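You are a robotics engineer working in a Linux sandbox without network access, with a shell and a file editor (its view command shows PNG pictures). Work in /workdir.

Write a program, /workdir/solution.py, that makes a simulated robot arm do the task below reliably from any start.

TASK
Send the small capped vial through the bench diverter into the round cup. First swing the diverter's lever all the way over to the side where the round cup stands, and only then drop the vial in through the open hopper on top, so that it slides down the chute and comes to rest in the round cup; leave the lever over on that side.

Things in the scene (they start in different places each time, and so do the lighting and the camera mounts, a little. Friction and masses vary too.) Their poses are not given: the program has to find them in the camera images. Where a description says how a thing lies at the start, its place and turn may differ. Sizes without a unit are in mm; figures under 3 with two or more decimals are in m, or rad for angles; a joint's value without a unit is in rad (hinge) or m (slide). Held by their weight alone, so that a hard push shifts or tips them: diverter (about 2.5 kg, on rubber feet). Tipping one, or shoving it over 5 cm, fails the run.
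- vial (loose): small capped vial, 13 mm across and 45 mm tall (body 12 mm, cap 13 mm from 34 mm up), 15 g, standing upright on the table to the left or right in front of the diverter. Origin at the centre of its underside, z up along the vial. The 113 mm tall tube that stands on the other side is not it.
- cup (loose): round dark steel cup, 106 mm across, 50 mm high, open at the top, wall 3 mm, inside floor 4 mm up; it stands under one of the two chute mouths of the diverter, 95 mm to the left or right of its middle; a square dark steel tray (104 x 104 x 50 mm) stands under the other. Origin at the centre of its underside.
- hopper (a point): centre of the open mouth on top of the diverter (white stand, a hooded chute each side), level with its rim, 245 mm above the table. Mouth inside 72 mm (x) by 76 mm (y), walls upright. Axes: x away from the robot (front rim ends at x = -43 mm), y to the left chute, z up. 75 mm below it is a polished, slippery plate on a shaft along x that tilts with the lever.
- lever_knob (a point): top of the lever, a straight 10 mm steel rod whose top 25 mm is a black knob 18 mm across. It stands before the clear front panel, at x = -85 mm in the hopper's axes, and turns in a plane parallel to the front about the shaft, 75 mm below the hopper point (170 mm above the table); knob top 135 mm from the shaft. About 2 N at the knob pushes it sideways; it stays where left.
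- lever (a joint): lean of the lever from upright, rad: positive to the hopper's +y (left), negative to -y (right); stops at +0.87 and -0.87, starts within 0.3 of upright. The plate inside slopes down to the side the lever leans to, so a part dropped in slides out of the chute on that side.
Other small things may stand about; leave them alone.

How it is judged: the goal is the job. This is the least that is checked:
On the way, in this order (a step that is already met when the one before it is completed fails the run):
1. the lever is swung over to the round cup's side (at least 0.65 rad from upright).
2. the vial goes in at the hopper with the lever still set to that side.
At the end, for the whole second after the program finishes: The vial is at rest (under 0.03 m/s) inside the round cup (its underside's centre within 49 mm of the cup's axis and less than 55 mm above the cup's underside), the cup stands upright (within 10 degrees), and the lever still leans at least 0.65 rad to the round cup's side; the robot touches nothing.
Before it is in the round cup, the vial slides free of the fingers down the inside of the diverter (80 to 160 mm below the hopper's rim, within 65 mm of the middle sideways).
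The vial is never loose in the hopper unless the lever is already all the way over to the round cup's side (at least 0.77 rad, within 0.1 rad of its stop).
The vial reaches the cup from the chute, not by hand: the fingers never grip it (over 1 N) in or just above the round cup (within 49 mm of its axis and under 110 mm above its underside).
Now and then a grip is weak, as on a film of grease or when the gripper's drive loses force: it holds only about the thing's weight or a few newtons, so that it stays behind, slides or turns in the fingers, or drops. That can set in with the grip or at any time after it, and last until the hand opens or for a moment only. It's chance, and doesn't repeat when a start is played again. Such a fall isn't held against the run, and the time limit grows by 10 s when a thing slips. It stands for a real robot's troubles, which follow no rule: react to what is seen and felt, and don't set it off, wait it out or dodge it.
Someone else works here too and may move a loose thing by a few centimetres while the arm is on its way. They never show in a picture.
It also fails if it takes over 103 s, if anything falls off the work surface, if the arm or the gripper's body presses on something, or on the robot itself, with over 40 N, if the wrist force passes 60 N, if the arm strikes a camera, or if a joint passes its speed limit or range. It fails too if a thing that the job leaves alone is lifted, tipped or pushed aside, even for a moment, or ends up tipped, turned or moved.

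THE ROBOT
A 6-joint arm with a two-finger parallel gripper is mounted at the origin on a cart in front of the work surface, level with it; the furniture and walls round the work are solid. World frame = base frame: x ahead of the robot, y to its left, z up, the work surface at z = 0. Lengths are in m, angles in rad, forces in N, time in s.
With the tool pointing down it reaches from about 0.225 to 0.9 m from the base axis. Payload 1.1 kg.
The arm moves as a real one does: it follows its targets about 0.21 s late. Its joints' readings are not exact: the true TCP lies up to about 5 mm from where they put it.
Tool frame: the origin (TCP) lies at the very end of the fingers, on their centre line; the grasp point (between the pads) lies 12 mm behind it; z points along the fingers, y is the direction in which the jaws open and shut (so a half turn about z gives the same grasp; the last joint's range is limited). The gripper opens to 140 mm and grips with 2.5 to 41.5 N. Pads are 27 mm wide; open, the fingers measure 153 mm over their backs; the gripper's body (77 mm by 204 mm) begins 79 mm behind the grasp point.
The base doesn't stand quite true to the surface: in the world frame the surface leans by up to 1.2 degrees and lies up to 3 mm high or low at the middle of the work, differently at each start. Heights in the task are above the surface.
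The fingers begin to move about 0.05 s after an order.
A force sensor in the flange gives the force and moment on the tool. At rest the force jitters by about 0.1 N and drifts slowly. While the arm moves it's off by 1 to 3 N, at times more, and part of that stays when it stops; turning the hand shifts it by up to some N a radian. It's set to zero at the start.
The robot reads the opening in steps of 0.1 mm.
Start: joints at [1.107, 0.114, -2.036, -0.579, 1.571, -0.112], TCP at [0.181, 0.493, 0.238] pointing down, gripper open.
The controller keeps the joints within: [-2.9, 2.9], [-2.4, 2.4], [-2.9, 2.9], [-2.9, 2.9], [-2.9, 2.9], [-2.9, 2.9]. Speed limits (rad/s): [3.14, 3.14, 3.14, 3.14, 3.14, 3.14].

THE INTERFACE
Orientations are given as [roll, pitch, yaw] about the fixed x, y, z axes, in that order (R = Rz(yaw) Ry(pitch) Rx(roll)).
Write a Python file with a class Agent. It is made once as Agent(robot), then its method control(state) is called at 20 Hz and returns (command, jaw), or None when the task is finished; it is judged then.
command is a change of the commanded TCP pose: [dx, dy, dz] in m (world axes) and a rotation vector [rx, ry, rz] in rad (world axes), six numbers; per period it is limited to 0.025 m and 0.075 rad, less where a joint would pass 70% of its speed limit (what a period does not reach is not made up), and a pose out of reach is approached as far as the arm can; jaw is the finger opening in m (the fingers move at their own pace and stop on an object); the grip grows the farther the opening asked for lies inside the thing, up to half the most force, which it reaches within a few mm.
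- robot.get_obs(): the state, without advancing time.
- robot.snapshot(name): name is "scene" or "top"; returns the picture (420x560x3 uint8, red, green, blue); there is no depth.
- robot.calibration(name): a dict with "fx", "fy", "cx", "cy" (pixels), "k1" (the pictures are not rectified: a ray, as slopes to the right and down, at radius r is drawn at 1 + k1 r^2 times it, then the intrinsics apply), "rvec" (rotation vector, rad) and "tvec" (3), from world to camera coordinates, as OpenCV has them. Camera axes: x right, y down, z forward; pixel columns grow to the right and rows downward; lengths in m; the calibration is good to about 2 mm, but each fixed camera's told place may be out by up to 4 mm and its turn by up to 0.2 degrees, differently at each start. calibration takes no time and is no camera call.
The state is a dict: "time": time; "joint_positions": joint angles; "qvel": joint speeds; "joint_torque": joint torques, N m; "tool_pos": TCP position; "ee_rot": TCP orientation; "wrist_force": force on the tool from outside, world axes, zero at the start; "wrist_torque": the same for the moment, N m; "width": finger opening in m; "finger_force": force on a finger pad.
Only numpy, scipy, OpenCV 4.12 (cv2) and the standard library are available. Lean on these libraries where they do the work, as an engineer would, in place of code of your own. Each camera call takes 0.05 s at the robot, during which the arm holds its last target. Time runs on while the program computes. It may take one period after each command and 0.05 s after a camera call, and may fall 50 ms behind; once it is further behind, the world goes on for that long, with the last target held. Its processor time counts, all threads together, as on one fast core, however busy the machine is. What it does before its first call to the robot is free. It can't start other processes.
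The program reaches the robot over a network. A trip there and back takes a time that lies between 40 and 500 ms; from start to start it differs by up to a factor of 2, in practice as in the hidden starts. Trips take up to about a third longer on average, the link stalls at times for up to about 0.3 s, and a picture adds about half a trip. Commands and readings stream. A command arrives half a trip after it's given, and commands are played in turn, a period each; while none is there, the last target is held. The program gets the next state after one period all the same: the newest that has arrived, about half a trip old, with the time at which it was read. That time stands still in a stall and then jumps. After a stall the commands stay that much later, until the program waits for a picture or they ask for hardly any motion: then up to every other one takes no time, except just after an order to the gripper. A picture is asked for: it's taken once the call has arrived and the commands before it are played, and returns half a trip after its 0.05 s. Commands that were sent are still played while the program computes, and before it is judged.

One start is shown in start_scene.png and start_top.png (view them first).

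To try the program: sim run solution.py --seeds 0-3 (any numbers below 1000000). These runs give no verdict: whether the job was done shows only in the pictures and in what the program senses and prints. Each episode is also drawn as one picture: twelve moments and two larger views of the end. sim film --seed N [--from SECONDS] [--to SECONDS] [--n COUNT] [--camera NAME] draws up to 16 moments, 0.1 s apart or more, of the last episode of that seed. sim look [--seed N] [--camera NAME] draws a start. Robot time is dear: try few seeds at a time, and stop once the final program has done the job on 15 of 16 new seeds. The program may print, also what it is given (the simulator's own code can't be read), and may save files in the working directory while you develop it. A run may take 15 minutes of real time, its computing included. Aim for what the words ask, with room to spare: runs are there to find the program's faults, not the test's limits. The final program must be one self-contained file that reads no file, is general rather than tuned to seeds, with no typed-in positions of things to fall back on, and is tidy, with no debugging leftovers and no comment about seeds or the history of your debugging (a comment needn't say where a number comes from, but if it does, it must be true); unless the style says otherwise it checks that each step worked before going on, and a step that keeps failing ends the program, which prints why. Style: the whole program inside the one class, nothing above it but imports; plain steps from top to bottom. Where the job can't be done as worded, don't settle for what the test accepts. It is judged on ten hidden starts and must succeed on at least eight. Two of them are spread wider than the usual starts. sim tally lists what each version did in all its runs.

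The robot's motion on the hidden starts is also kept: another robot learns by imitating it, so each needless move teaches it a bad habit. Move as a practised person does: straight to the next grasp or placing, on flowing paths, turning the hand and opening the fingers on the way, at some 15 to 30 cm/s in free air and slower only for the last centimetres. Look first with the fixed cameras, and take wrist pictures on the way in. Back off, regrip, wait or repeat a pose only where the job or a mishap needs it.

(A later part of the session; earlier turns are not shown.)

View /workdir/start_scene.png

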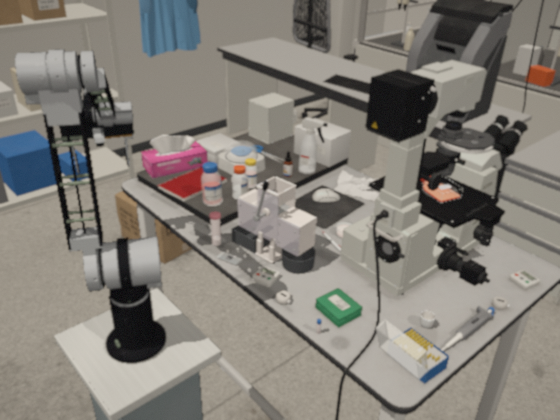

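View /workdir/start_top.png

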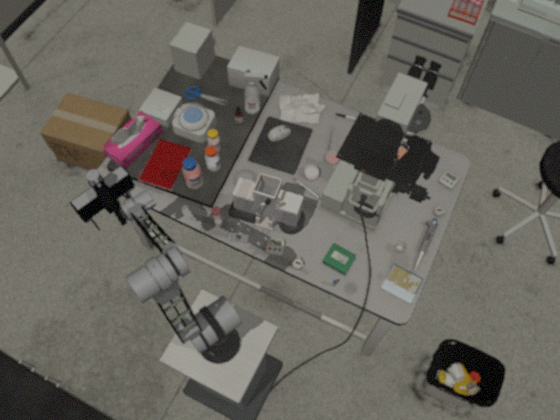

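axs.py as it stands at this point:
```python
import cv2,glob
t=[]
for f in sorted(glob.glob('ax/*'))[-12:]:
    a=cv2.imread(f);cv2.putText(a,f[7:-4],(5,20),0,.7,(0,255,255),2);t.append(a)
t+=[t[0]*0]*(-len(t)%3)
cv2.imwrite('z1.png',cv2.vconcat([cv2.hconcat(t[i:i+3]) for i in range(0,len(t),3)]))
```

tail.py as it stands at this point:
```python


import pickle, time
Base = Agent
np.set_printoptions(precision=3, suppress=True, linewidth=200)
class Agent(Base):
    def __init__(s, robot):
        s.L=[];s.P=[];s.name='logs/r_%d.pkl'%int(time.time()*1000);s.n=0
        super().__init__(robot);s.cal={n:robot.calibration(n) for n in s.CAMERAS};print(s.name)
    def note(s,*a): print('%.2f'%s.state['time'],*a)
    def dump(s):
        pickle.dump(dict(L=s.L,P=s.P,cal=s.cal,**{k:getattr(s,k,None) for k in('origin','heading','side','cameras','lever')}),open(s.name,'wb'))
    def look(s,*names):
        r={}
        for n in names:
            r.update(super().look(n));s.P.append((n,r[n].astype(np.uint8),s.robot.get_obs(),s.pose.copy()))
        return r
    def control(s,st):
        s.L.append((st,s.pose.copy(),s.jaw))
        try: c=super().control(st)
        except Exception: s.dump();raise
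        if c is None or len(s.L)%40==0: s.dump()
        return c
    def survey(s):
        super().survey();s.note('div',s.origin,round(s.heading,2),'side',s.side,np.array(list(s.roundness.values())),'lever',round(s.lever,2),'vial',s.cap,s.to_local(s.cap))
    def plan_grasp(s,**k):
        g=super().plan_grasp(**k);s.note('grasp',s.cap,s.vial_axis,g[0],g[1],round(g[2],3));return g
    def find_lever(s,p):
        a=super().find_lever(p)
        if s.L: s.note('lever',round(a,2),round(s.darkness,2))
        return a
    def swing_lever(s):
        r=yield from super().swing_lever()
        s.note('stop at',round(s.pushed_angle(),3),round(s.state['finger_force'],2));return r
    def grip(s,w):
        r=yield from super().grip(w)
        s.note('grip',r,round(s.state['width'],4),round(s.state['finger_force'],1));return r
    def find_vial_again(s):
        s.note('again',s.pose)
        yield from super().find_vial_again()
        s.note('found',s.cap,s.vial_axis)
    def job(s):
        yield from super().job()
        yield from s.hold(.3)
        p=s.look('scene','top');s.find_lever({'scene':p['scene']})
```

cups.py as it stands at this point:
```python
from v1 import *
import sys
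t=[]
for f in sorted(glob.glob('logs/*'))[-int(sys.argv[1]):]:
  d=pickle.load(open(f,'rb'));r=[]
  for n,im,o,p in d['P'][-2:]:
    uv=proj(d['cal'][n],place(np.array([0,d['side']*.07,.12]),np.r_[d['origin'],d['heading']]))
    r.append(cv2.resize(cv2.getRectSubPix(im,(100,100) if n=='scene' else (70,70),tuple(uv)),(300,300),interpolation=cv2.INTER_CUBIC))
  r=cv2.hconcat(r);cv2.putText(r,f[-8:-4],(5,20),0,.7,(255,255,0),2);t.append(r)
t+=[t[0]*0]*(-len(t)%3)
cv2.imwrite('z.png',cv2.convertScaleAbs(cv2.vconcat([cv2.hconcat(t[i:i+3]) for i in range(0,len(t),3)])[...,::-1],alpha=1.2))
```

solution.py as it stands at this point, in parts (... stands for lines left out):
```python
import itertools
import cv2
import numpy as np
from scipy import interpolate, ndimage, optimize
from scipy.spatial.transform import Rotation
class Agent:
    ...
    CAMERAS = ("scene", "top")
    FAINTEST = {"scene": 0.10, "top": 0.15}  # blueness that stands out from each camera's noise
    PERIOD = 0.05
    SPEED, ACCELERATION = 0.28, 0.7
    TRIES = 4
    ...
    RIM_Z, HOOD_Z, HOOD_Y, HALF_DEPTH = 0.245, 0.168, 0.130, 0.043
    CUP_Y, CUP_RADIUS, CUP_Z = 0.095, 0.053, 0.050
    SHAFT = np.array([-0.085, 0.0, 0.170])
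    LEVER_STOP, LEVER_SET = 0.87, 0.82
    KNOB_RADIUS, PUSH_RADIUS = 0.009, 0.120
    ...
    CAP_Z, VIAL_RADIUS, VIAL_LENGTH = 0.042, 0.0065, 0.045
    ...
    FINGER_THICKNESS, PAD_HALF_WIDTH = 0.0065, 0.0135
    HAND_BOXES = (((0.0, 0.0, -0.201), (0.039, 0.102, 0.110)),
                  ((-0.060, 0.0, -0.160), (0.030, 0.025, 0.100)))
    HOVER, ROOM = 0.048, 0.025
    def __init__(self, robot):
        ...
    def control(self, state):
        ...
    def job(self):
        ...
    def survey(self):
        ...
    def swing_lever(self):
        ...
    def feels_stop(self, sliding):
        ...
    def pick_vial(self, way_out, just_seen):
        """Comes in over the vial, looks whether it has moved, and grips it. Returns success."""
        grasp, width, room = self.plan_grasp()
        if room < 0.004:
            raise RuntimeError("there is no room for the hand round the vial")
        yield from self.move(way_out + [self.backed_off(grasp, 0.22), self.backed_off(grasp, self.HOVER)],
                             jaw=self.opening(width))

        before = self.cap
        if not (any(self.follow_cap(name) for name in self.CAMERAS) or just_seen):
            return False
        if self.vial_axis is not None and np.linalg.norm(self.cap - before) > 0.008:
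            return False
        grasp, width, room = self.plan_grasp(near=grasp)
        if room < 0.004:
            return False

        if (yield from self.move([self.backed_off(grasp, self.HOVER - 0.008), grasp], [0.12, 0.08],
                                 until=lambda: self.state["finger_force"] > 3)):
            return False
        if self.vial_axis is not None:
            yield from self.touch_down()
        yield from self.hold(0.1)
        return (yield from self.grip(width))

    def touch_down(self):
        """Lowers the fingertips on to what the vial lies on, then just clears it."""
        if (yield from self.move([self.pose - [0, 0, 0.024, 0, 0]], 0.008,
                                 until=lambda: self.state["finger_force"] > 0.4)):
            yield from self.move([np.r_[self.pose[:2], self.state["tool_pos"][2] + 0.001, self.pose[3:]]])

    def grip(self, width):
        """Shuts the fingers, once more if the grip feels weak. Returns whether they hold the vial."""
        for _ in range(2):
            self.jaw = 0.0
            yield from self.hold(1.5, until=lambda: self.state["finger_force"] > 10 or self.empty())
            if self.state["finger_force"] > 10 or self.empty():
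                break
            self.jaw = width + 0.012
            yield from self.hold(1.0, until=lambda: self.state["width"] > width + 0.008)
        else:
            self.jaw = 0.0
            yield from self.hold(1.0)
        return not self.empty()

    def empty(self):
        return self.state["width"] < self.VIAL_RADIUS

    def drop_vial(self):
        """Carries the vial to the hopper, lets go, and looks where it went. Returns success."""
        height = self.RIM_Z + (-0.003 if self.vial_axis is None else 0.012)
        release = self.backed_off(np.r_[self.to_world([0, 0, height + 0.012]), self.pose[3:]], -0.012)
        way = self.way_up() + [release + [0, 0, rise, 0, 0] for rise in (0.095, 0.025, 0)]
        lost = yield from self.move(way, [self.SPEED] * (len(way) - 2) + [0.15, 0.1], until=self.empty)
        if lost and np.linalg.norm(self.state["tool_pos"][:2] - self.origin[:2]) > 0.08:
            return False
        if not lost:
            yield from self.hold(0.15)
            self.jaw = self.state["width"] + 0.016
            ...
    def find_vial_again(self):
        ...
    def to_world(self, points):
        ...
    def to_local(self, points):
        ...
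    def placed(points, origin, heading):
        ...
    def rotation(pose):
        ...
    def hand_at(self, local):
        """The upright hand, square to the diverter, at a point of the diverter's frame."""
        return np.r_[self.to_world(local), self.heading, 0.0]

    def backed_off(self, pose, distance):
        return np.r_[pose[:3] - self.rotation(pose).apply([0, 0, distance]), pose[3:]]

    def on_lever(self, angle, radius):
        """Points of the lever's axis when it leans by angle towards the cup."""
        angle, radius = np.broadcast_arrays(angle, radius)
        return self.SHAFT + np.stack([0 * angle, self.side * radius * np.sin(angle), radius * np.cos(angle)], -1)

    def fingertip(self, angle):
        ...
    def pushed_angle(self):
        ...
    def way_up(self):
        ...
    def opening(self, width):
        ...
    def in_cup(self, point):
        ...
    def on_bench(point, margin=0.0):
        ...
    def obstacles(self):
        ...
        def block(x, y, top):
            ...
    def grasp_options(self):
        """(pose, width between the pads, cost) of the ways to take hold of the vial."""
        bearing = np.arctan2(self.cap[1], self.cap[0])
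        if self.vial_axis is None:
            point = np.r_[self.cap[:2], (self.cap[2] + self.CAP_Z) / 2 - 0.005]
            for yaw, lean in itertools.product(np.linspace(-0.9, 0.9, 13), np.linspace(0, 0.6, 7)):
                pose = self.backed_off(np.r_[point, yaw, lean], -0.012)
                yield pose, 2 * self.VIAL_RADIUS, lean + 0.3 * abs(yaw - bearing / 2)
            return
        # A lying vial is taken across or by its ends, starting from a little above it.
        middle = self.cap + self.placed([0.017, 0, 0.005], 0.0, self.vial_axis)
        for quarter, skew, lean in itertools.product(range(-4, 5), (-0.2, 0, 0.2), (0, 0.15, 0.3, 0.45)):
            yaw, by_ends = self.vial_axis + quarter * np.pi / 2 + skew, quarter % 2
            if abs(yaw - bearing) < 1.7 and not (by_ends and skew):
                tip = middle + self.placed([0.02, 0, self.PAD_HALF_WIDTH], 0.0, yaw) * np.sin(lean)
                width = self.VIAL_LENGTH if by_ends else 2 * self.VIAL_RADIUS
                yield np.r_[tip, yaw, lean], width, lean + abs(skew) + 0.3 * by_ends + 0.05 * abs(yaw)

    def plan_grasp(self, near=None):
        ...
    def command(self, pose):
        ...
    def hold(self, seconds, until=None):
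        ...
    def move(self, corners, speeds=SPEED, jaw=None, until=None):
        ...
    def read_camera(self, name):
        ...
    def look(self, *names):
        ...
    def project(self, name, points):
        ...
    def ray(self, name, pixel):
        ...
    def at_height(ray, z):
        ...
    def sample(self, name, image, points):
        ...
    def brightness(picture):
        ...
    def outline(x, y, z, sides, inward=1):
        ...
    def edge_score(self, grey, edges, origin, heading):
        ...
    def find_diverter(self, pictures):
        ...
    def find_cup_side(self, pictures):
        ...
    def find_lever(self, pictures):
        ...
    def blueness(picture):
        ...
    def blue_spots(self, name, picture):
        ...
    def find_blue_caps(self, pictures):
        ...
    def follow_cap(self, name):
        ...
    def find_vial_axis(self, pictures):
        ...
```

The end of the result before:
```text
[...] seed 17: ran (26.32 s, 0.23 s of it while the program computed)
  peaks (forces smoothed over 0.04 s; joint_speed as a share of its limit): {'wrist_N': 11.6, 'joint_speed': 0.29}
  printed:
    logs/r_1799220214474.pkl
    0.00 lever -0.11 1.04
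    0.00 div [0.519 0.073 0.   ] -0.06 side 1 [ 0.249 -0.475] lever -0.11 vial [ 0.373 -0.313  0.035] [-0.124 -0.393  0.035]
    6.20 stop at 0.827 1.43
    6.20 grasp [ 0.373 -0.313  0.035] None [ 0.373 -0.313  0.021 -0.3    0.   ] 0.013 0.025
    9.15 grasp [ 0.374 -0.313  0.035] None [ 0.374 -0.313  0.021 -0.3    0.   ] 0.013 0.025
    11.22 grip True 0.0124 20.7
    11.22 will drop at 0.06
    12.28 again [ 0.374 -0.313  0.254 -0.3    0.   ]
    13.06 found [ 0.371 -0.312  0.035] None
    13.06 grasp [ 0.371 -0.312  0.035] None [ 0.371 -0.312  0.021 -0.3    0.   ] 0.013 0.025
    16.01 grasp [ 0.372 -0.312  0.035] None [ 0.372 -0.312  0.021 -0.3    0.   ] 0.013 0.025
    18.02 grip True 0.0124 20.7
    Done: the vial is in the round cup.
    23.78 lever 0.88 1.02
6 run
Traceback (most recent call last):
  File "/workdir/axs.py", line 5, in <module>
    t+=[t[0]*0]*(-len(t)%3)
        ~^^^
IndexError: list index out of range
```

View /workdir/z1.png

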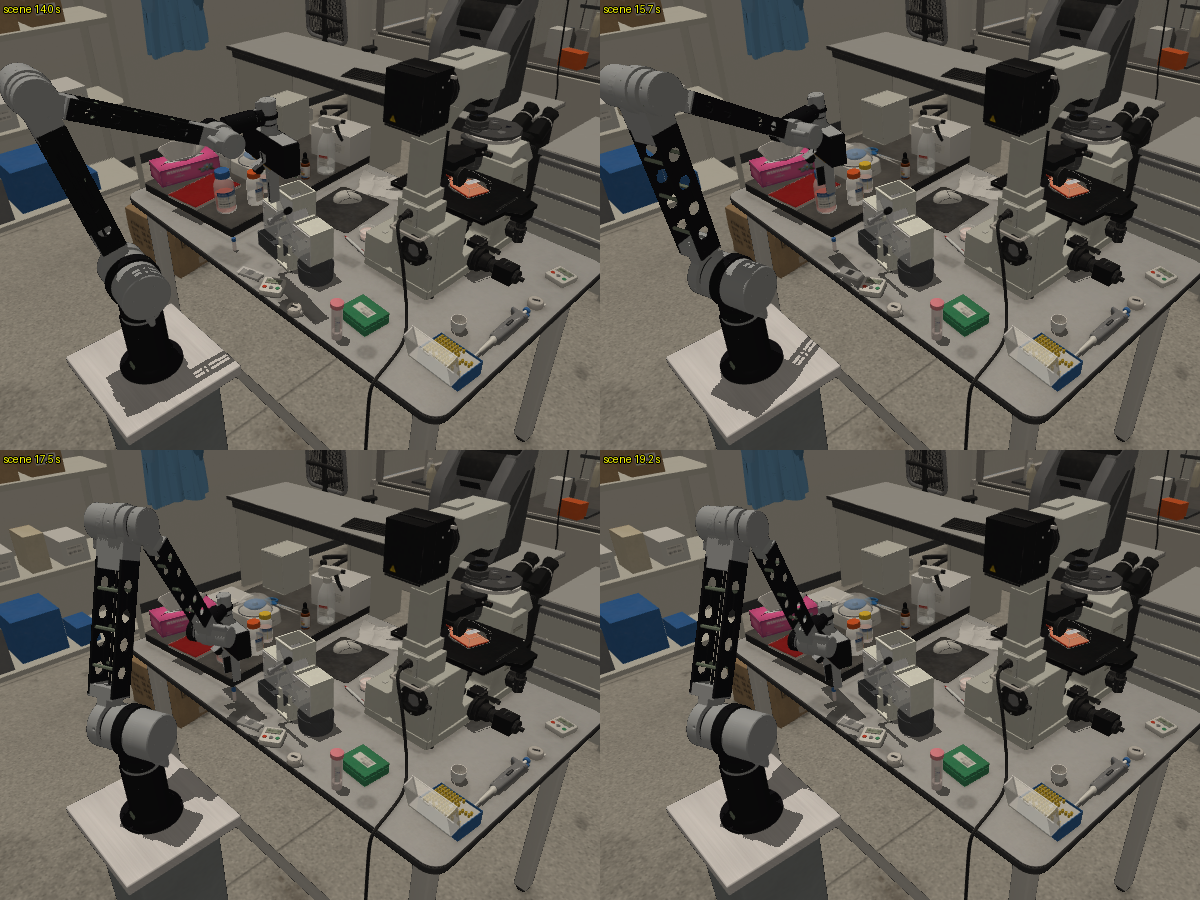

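```bash
cd /workdir; python3 - <<'E'
s=open('solution.py').read()
s=s.replace('''        yield from self.move(way_out + [self.backed_off(grasp, 0.22), self.backed_off(grasp, self.HOVER)],
                             jaw=self.opening(width))
''','''        offset = self.rotation(grasp).apply(self.pose[:3] - grasp[:3], inverse=True)
        in_line = just_seen and np.linalg.norm(offset[:2]) < 0.03 and np.abs(self.pose - grasp)[3:].max() < 0.2
        way_in = [] if in_line else way_out + [self.backed_off(grasp, 0.22)]
        yield from self.move(way_in + [self.backed_off(grasp, self.HOVER)], jaw=self.opening(width))
''')
open('solution.py','w').write(s)
t=open('tail.py').read()
t=t.replace('''        yield from s.hold(.3)
        p=s.look''','''        s.note('end')
        yield from s.move([s.start+[0,0,.1,0,0]],.4)
        p=s.look''')
open('tail.py','w').write(t)
c=open('cups.py').read().replace("*.07,.12]","*.09,.06]").replace("(100,100) if n=='scene' else (70,70)","(64,64) if n=='scene' else (48,48)").replace("alpha=1.2","alpha=1.4")
open('cups.py','w').write(c)
E
(cat solution.py tail.py t2.py; echo "HEIGHTS=[.12,.18,.25,.3]") > dev.py; sim run dev.py --seeds 18-23 | grep -v drawn; python3 cups.py 6; python3 axs.py
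```

View /workdir/z1.png

View /workdir/z.png

```text
seed 18: ran (32.55 s, 0.26 s of it while the program computed)
  peaks (forces smoothed over 0.04 s; joint_speed as a share of its limit): {'wrist_N': 18.32, 'joint_speed': 0.29}; upsets: ['vial was moved 35 mm at 10.2 s']
  printed:
    logs/r_1799220266262.pkl
    0.00 lever -0.05 1.01
    0.00 div [0.564 0.058 0.   ] -0.13 side -1 [-0.269  0.42 ] lever -0.05 vial [ 0.385 -0.26   0.035] [-0.137 -0.338  0.035]
    7.82 stop at 0.916 1.62
    7.82 grasp [ 0.385 -0.26   0.035] None [ 0.385 -0.26   0.021 -0.3    0.   ] 0.013 0.025
    9.98 grasp [ 0.413 -0.247  0.035] None [ 0.413 -0.247  0.021 -0.3    0.   ] 0.013 0.025
    12.86 grip True 0.0124 20.7
    12.86 will drop at 0.12
    14.41 again [ 0.447 -0.179  0.324 -0.3    0.   ]
    15.12 found [ 0.418 -0.246  0.037] None
    15.12 grasp [ 0.418 -0.246  0.037] None [ 0.418 -0.246  0.023 -0.3    0.   ] 0.013 0.025
    18.59 grasp [ 0.414 -0.249  0.037] None [ 0.414 -0.249  0.023 -0.3    0.   ] 0.013 0.025
    21.22 grip True 0.0125 20.7
    Done: the vial was let go in the hopper and is not on the bench; the cup's wall may hide it.
    25.89 end
    29.09 lever 0.89 0.81
seed 19: stopped at 21.86 s: the force at the wrist passed 60 N (21.86 s, 0.28 s of it while the program computed)
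  peaks (forces smoothed over 0.04 s; joint_speed as a share of its limit): {'wrist_N': 60.5, 'joint_speed': 0.29}
  printed:
    logs/r_1799220266185.pkl
    0.00 lever -0.1 0.98
    0.00 div [0.533 0.006 0.   ] -0.14 side 1 [ 0.38 -0.37] lever -0.1 vial [0.382 0.289 0.044] [-0.19   0.258  0.044]
    6.78 stop at 0.858 1.28
    6.78 grasp [0.382 0.289 0.044] None [0.382 0.289 0.026 0.3   0.   ] 0.013 0.025
    8.69 grasp [0.381 0.287 0.044] None [0.381 0.287 0.026 0.3   0.   ] 0.013 0.025
    10.86 grip True 0.0128 11.7
    10.86 will drop at 0.3
    12.97 again [0.492 0.082 0.333 0.3   0.   ]
    13.78 found [0.375 0.342 0.013] -1.3089969389957472
    13.78 grasp [0.375 0.342 0.013] -1.3089969389957472 [0.379 0.325 0.018 0.262 0.   ] 0.045 0.025
    17.00 grasp [0.374 0.343 0.013] -1.3089969389957472 [0.378 0.326 0.018 0.262 0.   ] 0.045 0.025
seed 20: stopped at 42.32 s: the force at the wrist passed 60 N (42.32 s, 0.33 s of it while the program computed)
  peaks (forces smoothed over 0.04 s; joint_speed as a share of its limit): {'wrist_N': 60.21, 'joint_speed': 0.34}; upsets: ['vial was moved 26 mm at 8.2 s']
  printed:
    logs/r_1799220266274.pkl
    0.00 lever -0.28 1.28
    0.00 div [0.596 0.11  0.   ] 0.01 side -1 [-0.28  0.42] lever -0.28 vial [0.411 0.172 0.037] [-0.184  0.064  0.037]
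    6.58 stop at 0.873 1.79
    6.58 grasp [0.411 0.172 0.037] None [0.411 0.172 0.023 0.15  0.   ] 0.013 0.025
    8.55 grasp [0.389 0.188 0.037] None [0.389 0.188 0.023 0.15  0.   ] 0.013 0.025
    10.82 grip True 0.0124 21.0
    10.82 will drop at 0.18
    12.33 again [0.448 0.166 0.328 0.15  0.   ]
    13.12 found [0.411 0.126 0.007] 1.7453292519943293
    13.12 grasp [0.411 0.126 0.007] 1.7453292519943293 [0.408 0.142 0.012 0.175 0.   ] 0.045 0.025
    15.70 grasp [0.41  0.126 0.007] 1.7453292519943293 [0.407 0.143 0.012 0.175 0.   ] 0.045 0.025
    18.88 grip True 0.073 10.6
    19.73 again [0.407 0.143 0.202 0.175 0.   ]
    20.59 found [0.408 0.126 0.008] 1.4835298641951802
    20.59 grasp [0.408 0.126 0.008] 1.4835298641951802 [ 0.41   0.143  0.013 -0.087  0.   ] 0.045 0.025
    23.82 grasp [0.409 0.126 0.008] 1.4835298641951802 [ 0.41   0.143  0.013 -0.087  0.   ] 0.045 0.025
    27.38 grip True 0.073 11.9
    28.18 again [ 0.41   0.143  0.173 -0.087  0.   ]
    33.48 found [0.411 0.128 0.006] 1.7453292519943293
    33.48 grasp [0.411 0.128 0.006] 1.7453292519943293 [ 0.409  0.142  0.013 -1.396  0.15 ] 0.013 0.024
    37.80 grasp [0.41  0.128 0.006] 1.7453292519943293 [ 0.408  0.142  0.013 -1.396  0.15 ] 0.013 0.024
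    42.06 grip True 0.041 16.1
seed 21: ran (30.26 s, 0.29 s of it while the program computed)
  peaks (forces smoothed over 0.04 s; joint_speed as a share of its limit): {'wrist_N': 56.52, 'joint_speed': 0.38}
  printed:
    logs/r_1799220266301.pkl
    0.00 lever -0.04 0.87
    0.00 div [0.532 0.007 0.   ] -0.13 side 1 [ 0.379 -0.247] lever -0.04 vial [ 0.402 -0.304  0.043] [-0.087 -0.326  0.043]
    6.12 stop at 0.804 1.18
    6.12 grasp [ 0.402 -0.304  0.043] None [ 0.402 -0.304  0.026 -0.3    0.   ] 0.013 0.025
    8.81 grasp [ 0.403 -0.305  0.043] None [ 0.403 -0.305  0.026 -0.3    0.   ] 0.013 0.025
    10.84 grip True 0.0124 20.6
    10.84 will drop at 0.12
    12.09 again [ 0.408 -0.293  0.294 -0.3    0.   ]
    12.88 found [ 0.386 -0.35   0.006] 1.1344640137963138
    12.88 grasp [ 0.386 -0.35   0.006] 1.1344640137963138 [ 0.393 -0.334  0.011 -2.007  0.   ] 0.013 0.025
    16.52 grasp [ 0.386 -0.35   0.006] 1.1344640137963138 [ 0.393 -0.335  0.011 -2.007  0.   ] 0.013 0.025
    19.38 grip True 0.0412 16.4
    Done: the vial was let go in the hopper and is not on the bench; the cup's wall may hide it.
    24.29 end
    27.71 lever 0.9 0.98
seed 22: ran (32.14 s, 0.24 s of it while the program computed)
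  peaks (forces smoothed over 0.04 s; joint_speed as a share of its limit): {'wrist_N': 16.12, 'joint_speed': 0.45}
  printed:
    logs/r_1799220282167.pkl
    0.00 lever 0.16 0.95
    0.00 div [0.603 0.094 0.   ] 0.04 side 1 [ 0.209 -0.296] lever 0.16 vial [0.41  0.239 0.047] [-0.186  0.153  0.047]
    7.03 stop at 0.918 1.66
    7.03 grasp [0.41  0.239 0.047] None [0.41  0.239 0.027 0.3   0.   ] 0.013 0.025
    8.82 grasp [0.41  0.236 0.047] None [0.41  0.236 0.027 0.3   0.   ] 0.013 0.024
    11.12 grip True 0.0127 20.7
    11.12 will drop at 0.3
    13.13 again [0.584 0.108 0.325 0.3   0.   ]
    13.97 found [0.486 0.065 0.015] -0.9599310885968815
    13.97 grasp [0.486 0.065 0.015] -0.9599310885968815 [0.503 0.056 0.026 0.611 0.45 ] 0.045 0.011
    16.99 grasp [0.486 0.065 0.015] -0.9599310885968815 [0.503 0.056 0.026 0.611 0.45 ] 0.045 0.011
    22.14 grip True 0.0449 20.7
    Done: the vial was let go in the hopper and is not on the bench; the cup's wall may hide it.
    26.41 end
    29.22 lever 0.85 0.83
seed 23: stopped at 20.95 s: the force at the wrist passed 60 N (20.95 s, 0.23 s of it while the program computed)
  peaks (forces smoothed over 0.04 s; joint_speed as a share of its limit): {'wrist_N': 60.41, 'joint_speed': 0.3}; upsets: ['vial was moved 27 mm at 6.2 s']
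  printed:
    logs/r_1799220288262.pkl
    0.00 lever 0.06 0.99
    0.00 div [0.524 0.044 0.   ] -0.12 side 1 [ 0.479 -0.403] lever 0.06 vial [0.389 0.232 0.038] [-0.156  0.172  0.038]
    6.47 stop at 0.854 1.13
    6.47 grasp [0.389 0.232 0.038] None [ 0.389  0.232  0.023 -0.15   0.   ] 0.013 0.025
    8.33 grasp [0.411 0.249 0.038] None [ 0.412  0.249  0.023 -0.15   0.1  ] 0.013 0.021
    10.80 grip True 0.0127 20.5
    10.80 will drop at 0.25
    12.63 again [ 0.487  0.106  0.333 -0.15   0.1  ]
    13.46 found [0.391 0.304 0.006] -1.3089969389957472
    13.46 grasp [0.391 0.304 0.006] -1.3089969389957472 [0.395 0.288 0.011 0.262 0.   ] 0.045 0.025
    16.68 grasp [0.39  0.305 0.006] -1.3089969389957472 [0.394 0.288 0.011 0.262 0.   ] 0.045 0.025
6 run
```

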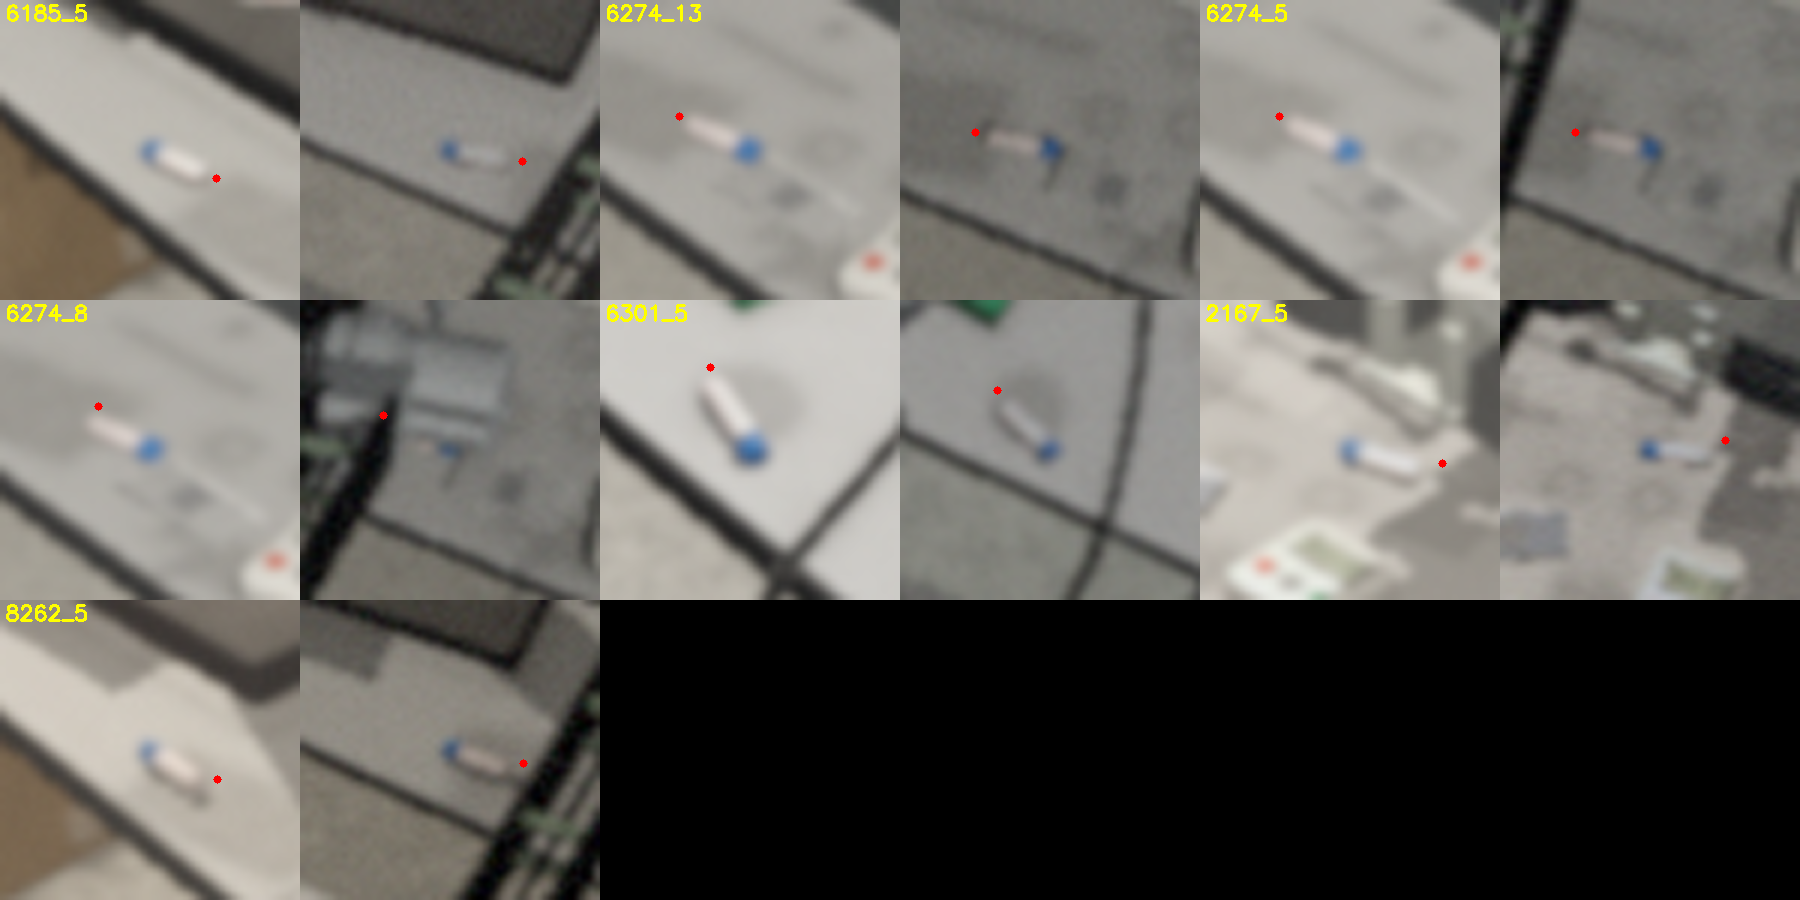

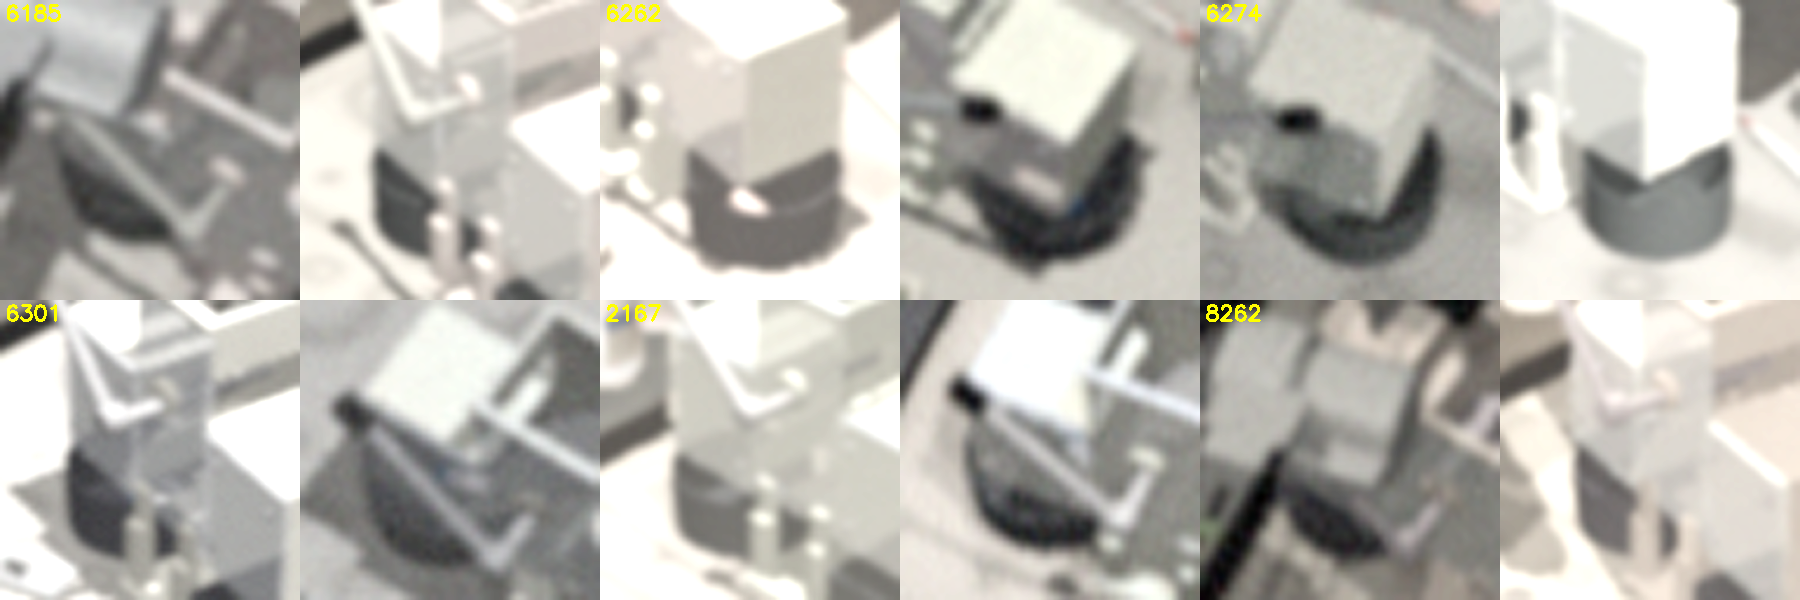

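```bash
cd /workdir; python3 - <<'E'
import pickle,glob,numpy as np
np.set_printoptions(precision=1,suppress=True)
for k,a,b in(('6301',17.6,20.2),('6274',17,19.6),('2167',19.5,22.3)):
  d=pickle.load(open(glob.glob('logs/*%s.pkl'%k)[0],'rb'));print(k)
  for s,p,j in d['L'][::2]:
    if a<s['time']<b: print('%.2f cmd %.1f z %.1f'%(s['time'],p[2]*1e3,s['tool_pos'][2]*1e3),s['wrist_force'],'%.2f %.1f %.3f'%(s['finger_force'],s['width']*1e3,j))
E
```

```text
6301
17.68 cmd 12.2 z 58.5 [-2.2 -1.5  0.7] 0.00 41.0 0.041
17.77 cmd 11.1 z 53.5 [-2.4 -2.2  0.8] 0.00 41.0 0.041
17.89 cmd 10.3 z 43.6 [-2.2 -1.6  0.5] 0.00 41.0 0.041
17.98 cmd 9.5 z 35.0 [-1.7 -1.7  0.7] 0.00 41.0 0.041
18.07 cmd 8.7 z 27.4 [-2.2 -1.6  0.7] 0.00 41.0 0.041
18.17 cmd 7.9 z 19.4 [-3.  -1.1  0.3] 0.00 41.0 0.041
18.19 cmd 7.1 z 17.8 [-2.5 -1.   0.3] 0.00 41.0 0.041
18.29 cmd 6.3 z 13.6 [-3.1 -1.5 -0.2] 0.00 41.0 0.041
18.47 cmd 5.5 z 11.2 [-2.5 -2.   0.5] 0.00 41.0 0.041
18.57 cmd 4.7 z 10.2 [-2.2 -2.1  0.2] 0.00 41.0 0.041
18.69 cmd 3.9 z 9.0 [-2.3 -1.5  0.7] 0.00 41.0 0.041
18.77 cmd 3.2 z 8.3 [-2.1 -1.6  0.5] 0.00 41.0 0.041
18.89 cmd 2.4 z 7.2 [-2.4 -1.8  0.6] 0.00 41.0 0.041
18.96 cmd 1.6 z 6.6 [-2.6 -1.6  0.6] 0.00 41.0 0.041
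19.06 cmd 0.8 z 5.8 [-2.1 -1.9  0.6] 0.01 41.0 0.041
19.16 cmd 1.2 z 5.6 [-7.3  3.4 13.1] 6.46 41.0 0.041
19.27 cmd 5.8 z 5.6 [-10.5   6.7  22.9] 11.24 41.0 0.041
19.36 cmd 6.6 z 5.5 [-13.4  10.   31.2] 15.31 41.2 0.041
19.43 cmd 8.7 z 5.5 [-15.8  12.3  38. ] 18.65 41.2 0.000
19.58 cmd 14.6 z 5.5 [-20.3  17.   50.9] 25.20 41.3 0.000
19.68 cmd 28.3 z 5.5 [-19.7  15.8  48.2] 23.86 41.3 0.000
19.80 cmd 49.1 z 5.7 [-6.2  0.9 13.2] 6.14 41.2 0.000
19.88 cmd 76.0 z 5.2 [-27.7  17.2  44. ] 22.53 35.1 0.000
19.96 cmd 103.8 z 6.0 [-0.9  0.1  0.2] 0.00 21.5 0.000
20.09 cmd 131.7 z 10.2 [-2.  -1.  -1.3] 20.75 11.4 0.000
20.16 cmd 159.5 z 15.3 [-2.5 -2.2 -0.7] 20.75 11.4 0.000
6274
17.05 cmd 12.1 z 53.7 [ 6.  -1.5  1.6] 0.00 73.0 0.073
17.15 cmd 11.3 z 44.7 [ 5.6 -0.9  0.6] 0.00 73.0 0.073
17.15 cmd 10.5 z 44.7 [ 5.6 -0.9  0.6] 0.00 73.0 0.073
17.24 cmd 9.8 z 36.0 [ 6.9 -1.7  0.5] 0.00 73.0 0.073
17.43 cmd 9.0 z 20.4 [ 6.5 -2.1  0.2] 0.00 73.0 0.073
17.52 cmd 8.2 z 15.9 [ 6.1 -1.9 -0.2] 0.00 73.0 0.073
17.59 cmd 7.4 z 14.2 [ 6.6 -1.3  0.3] 0.00 73.0 0.073
17.68 cmd 6.6 z 13.2 [ 6.6 -1.4  0.9] 0.00 73.0 0.073
17.82 cmd 5.8 z 11.8 [ 6.1 -1.9  0.4] 0.00 73.0 0.073
17.92 cmd 5.0 z 11.0 [ 6.5 -1.8  0.5] 0.00 73.0 0.073
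18.02 cmd 4.2 z 10.0 [ 6.  -1.8  0.4] 0.00 73.0 0.073
18.14 cmd 3.4 z 8.9 [ 6.3 -1.5  0.6] 0.00 73.0 0.073
18.21 cmd 2.6 z 8.4 [ 6.2 -1.7  0.5] 0.00 73.0 0.073
18.31 cmd 1.8 z 7.6 [ 6.4 -1.8  0.8] 0.00 73.0 0.073
18.34 cmd 1.0 z 7.3 [ 6.5 -1.8  0.3] 0.00 73.0 0.073
18.44 cmd 0.2 z 6.5 [ 6.1 -1.7  0.7] 0.00 73.0 0.073
18.65 cmd 0.7 z 5.4 [ 3.8 -1.6  9.8] 4.49 73.0 0.073
18.75 cmd 5.6 z 5.3 [ 2.6 -1.7 15. ] 7.15 73.0 0.073
18.82 cmd 6.5 z 5.3 [ 1.7 -1.7 19.1] 9.22 73.0 0.073
18.93 cmd 8.5 z 5.2 [ 0.7 -1.9 24.2] 11.95 73.0 0.000
19.02 cmd 14.5 z 5.1 [ 0.  -2.  29.3] 14.69 73.0 0.000
19.15 cmd 28.4 z 5.1 [ 1.2 -2.2 25.9] 12.85 73.0 0.000
19.24 cmd 49.2 z 5.5 [ 8.3 -1.4  6.6] 3.42 73.0 0.000
19.34 cmd 76.3 z 5.6 [ 6.4 -1.7  0.5] 0.00 72.7 0.000
19.43 cmd 104.2 z 6.5 [ 6.2 -1.4 -0. ] 0.00 59.5 0.000
19.53 cmd 132.2 z 10.1 [ 6.4 -1.5  0.3] 0.00 38.7 0.000
2167
19.55 cmd 16.2 z 22.4 [ 0.   1.9 -0.5] 0.00 73.0 0.073
19.63 cmd 15.4 z 21.7 [-0.3  1.7 -0. ] 0.00 73.0 0.073
19.73 cmd 14.6 z 20.9 [-0.5  2.  -0.4] 0.00 73.0 0.073
19.87 cmd 13.8 z 19.8 [ 0.1  1.7 -0.1] 0.00 73.0 0.073
19.97 cmd 13.0 z 19.0 [ 0.   1.1 -0.3] 0.00 73.0 0.073
20.07 cmd 12.2 z 18.2 [-0.5  1.2 -0.3] 0.00 73.0 0.073
20.15 cmd 11.4 z 17.6 [-0.3  1.1 -0.4] 0.00 73.0 0.073
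20.25 cmd 10.6 z 16.8 [-0.4  1.4 -0. ] 0.00 73.0 0.073
20.34 cmd 9.8 z 16.0 [-0.2  1.4  0. ] 0.00 73.0 0.073
20.46 cmd 9.0 z 15.1 [-0.1  1.7 -0.2] 0.00 73.0 0.073
20.56 cmd 8.3 z 14.3 [ 0.3  1.7 -0.1] 0.00 73.0 0.073
20.64 cmd 7.5 z 13.7 [ 0.5  1.6 -0.2] 0.00 73.0 0.073
20.71 cmd 6.7 z 13.2 [ 0.4  1.8 -0.3] 0.00 73.0 0.073
20.84 cmd 5.9 z 12.1 [ 0.4  1.2 -0.7] 0.00 73.0 0.073
20.94 cmd 5.1 z 11.3 [-0.   1.7 -0.3] 0.00 73.0 0.073
21.04 cmd 4.3 z 10.5 [ 0.2  1.5 -0.5] 0.00 73.0 0.073
21.12 cmd 3.5 z 9.9 [0.2 1.5 0.2] 0.00 73.0 0.073
21.23 cmd 2.7 z 9.1 [0.2 1.9 0.1] 0.00 73.0 0.073
21.24 cmd 2.0 z 8.9 [0.1 1.6 0.2] 0.00 73.0 0.073
21.34 cmd 2.0 z 8.1 [0.4 1.6 0.2] 0.00 73.0 0.073
21.49 cmd 2.0 z 6.9 [ 0.   1.4 -0.1] 0.00 73.0 0.000
21.64 cmd 2.0 z 5.8 [0.  1.9 0.1] 0.00 73.0 0.000
21.73 cmd 2.0 z 5.1 [ 0.   2.  -0.3] 0.00 73.0 0.000
21.82 cmd 2.0 z 4.3 [ 0.4  1.8 -0.1] 0.00 73.0 0.000
21.94 cmd 2.0 z 3.4 [ 0.5  1.5 -0.4] 0.00 72.7 0.000
22.04 cmd 2.0 z 3.0 [-0.2  1.7 -0.1] 0.07 57.9 0.000
22.14 cmd 2.0 z 2.9 [-0.3  2.1  0.6] 20.74 44.9 0.000
22.27 cmd 5.8 z 2.9 [-0.4  2.   0.7] 20.79 44.9 0.000
```

```bash
cd /workdir; python3 - <<'E'
s=open('solution.py').read()
a=s.index('    def touch_down');b=s.index('    def empty')
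s=s[:a]+'''    def touch_down(self):
        """Lowers the fingertips on to what the vial lies on, then just clears it.

        The arm is stiff and its readings are late, so the target stays close under the last reading.
        """
        lowest = self.pose[2] - 0.026
        for _ in range(round(10 / self.PERIOD)):
            height = self.state["tool_pos"][2]
            if self.state["finger_force"] > 0.4 or height < lowest:
                break
            yield self.command(self.at_level(min(self.pose[2], max(self.pose[2] - 0.0005, height - 0.003))))
        yield self.command(self.at_level(self.state["tool_pos"][2] + 0.0005))
        yield from self.hold(1.5, until=lambda: self.state["finger_force"] < 0.2)

    def grip(self, width):
        """Shuts the fingers, afresh if the grip feels weak. Returns whether they hold the vial."""
        def settled():
            return self.empty() or (self.state["finger_force"] > 10 and self.state["width"] < width + 0.01)

        self.jaw = 0.0
        yield from self.hold(1.5, until=settled)
        if not settled():
            self.jaw = width + 0.016
            yield from self.hold(1.0, until=lambda: self.state["width"] > width + 0.012)
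            self.jaw = 0.0
            yield from self.hold(1.5, until=settled)
        return not self.empty()

'''+s[b:]
s=s.replace('''    def on_lever(self''','''    def at_level(self, z):
        return np.r_[self.pose[:2], z, self.pose[3:]]

    def on_lever(self''').replace("[0.017, 0, 0.005]","[0.017, 0, 0.009]")
open('solution.py','w').write(s)
E
rm ax/*; (cat solution.py tail.py t2.py; echo "HEIGHTS=[.12,.18,.25,.3]") > dev.py; sim run dev.py --seeds 19-21 | grep -v drawn; sim run dev.py --seeds 23 | grep -v drawn; python3 cups.py 4
```

View /workdir/z.png

```text
seed 19: ran (37.7 s, 0.3 s of it while the program computed)
  peaks (forces smoothed over 0.04 s; joint_speed as a share of its limit): {'wrist_N': 22.21, 'joint_speed': 0.28}
  printed:
    logs/r_1799220359047.pkl
    0.00 lever -0.1 0.98
    0.00 div [0.533 0.006 0.   ] -0.14 side 1 [ 0.38 -0.37] lever -0.1 vial [0.382 0.289 0.044] [-0.19   0.258  0.044]
    6.83 stop at 0.859 1.39
    6.83 grasp [0.382 0.289 0.044] None [0.382 0.289 0.026 0.3   0.   ] 0.013 0.025
    8.73 grasp [0.381 0.287 0.044] None [0.381 0.287 0.026 0.3   0.   ] 0.013 0.025
    11.02 grip True 0.0128 11.6
    11.02 will drop at 0.3
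    13.20 again [0.492 0.082 0.333 0.3   0.   ]
    13.97 found [0.375 0.345 0.012] -1.3089969389957472
    13.97 grasp [0.375 0.345 0.012] -1.3089969389957472 [0.379 0.329 0.021 0.262 0.   ] 0.045 0.025
    17.10 grasp [0.374 0.347 0.012] -1.3089969389957472 [0.378 0.33  0.021 0.262 0.   ] 0.045 0.025
    27.29 grip True 0.0449 20.7
    Done: the vial is in the round cup.
    32.17 end
    34.92 lever 0.86 1.09
seed 20: ran (35.7 s, 0.29 s of it while the program computed)
  peaks (forces smoothed over 0.04 s; joint_speed as a share of its limit): {'wrist_N': 25.46, 'joint_speed': 0.42}; upsets: ['vial was moved 26 mm at 8.2 s']
  printed:
    logs/r_1799220359054.pkl
    0.00 lever -0.28 1.28
    0.00 div [0.596 0.11  0.   ] 0.01 side -1 [-0.28  0.42] lever -0.28 vial [0.411 0.172 0.037] [-0.184  0.064  0.037]
    6.58 stop at 0.873 1.88
    6.58 grasp [0.411 0.172 0.037] None [0.411 0.172 0.023 0.15  0.   ] 0.013 0.025
    8.56 grasp [0.389 0.188 0.037] None [0.389 0.188 0.023 0.15  0.   ] 0.013 0.025
    10.82 grip True 0.0124 21.0
    10.82 will drop at 0.18
    12.33 again [0.448 0.166 0.328 0.15  0.   ]
    13.12 found [0.416 0.13  0.006] 1.7453292519943293
    13.12 grasp [0.416 0.13  0.006] 1.7453292519943293 [ 0.414  0.143  0.017 -1.396  0.15 ] 0.013 0.024
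    16.31 grasp [0.416 0.13  0.006] 1.7453292519943293 [ 0.413  0.144  0.017 -1.396  0.15 ] 0.013 0.024
    25.56 grip True 0.0118 21.0
    Done: the vial was let go in the hopper and is not on the bench; the cup's wall may hide it.
    29.82 end
    32.93 lever 0.85 1.15
seed 21: ran (33.15 s, 0.27 s of it while the program computed)
  peaks (forces smoothed over 0.04 s; joint_speed as a share of its limit): {'wrist_N': 27.66, 'joint_speed': 0.37}
  printed:
    logs/r_1799220359214.pkl
    0.00 lever -0.04 0.87
    0.00 div [0.532 0.007 0.   ] -0.13 side 1 [ 0.379 -0.247] lever -0.04 vial [ 0.402 -0.304  0.043] [-0.087 -0.326  0.043]
    6.09 stop at 0.804 1.18
    6.09 grasp [ 0.402 -0.304  0.043] None [ 0.402 -0.304  0.026 -0.3    0.   ] 0.013 0.025
    8.78 grasp [ 0.403 -0.305  0.043] None [ 0.403 -0.305  0.026 -0.3    0.   ] 0.013 0.025
    10.85 grip True 0.0124 20.5
    10.85 will drop at 0.12
    12.16 again [ 0.419 -0.265  0.314 -0.3    0.   ]
    13.03 found [ 0.388 -0.347  0.007] 1.1344640137963138
    13.03 grasp [ 0.388 -0.347  0.007] 1.1344640137963138 [ 0.395 -0.332  0.016 -2.007  0.   ] 0.013 0.025
    16.25 grasp [ 0.389 -0.348  0.007] 1.1344640137963138 [ 0.396 -0.332  0.016 -2.007  0.   ] 0.013 0.025
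    22.38 grip True 0.0114 20.7
    Done: the vial was let go in the hopper and is not on the bench; the cup's wall may hide it.
    27.23 end
    30.53 lever 0.9 0.98
3 run
seed 23: ran (36.68 s, 0.27 s of it while the program computed)
  peaks (forces smoothed over 0.04 s; joint_speed as a share of its limit): {'wrist_N': 26.91, 'joint_speed': 0.31}; upsets: ['vial was moved 27 mm at 6.2 s']
  printed:
    logs/r_1799220393326.pkl
    0.00 lever 0.06 0.99
    0.00 div [0.524 0.044 0.   ] -0.12 side 1 [ 0.479 -0.403] lever 0.06 vial [0.389 0.232 0.038] [-0.156  0.172  0.038]
    6.46 stop at 0.854 1.13
    6.46 grasp [0.389 0.232 0.038] None [ 0.389  0.232  0.023 -0.15   0.   ] 0.013 0.025
    8.32 grasp [0.411 0.249 0.038] None [ 0.412  0.249  0.023 -0.15   0.1  ] 0.013 0.021
    10.79 grip True 0.0128 20.4
    10.79 will drop at 0.25
    12.62 again [ 0.487  0.106  0.333 -0.15   0.1  ]
    13.45 found [0.394 0.311 0.006] -1.3962634015954636
    13.45 grasp [0.394 0.311 0.006] -1.3962634015954636 [0.396 0.294 0.015 0.175 0.   ] 0.045 0.025
    16.78 grasp [0.392 0.311 0.006] -1.3962634015954636 [0.395 0.294 0.015 0.175 0.   ] 0.045 0.025
    26.39 grip True 0.0451 20.7
    Done: the vial was let go in the hopper and is not on the bench; the cup's wall may hide it.
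    30.93 end
    33.67 lever 0.86 0.89
1 run
```

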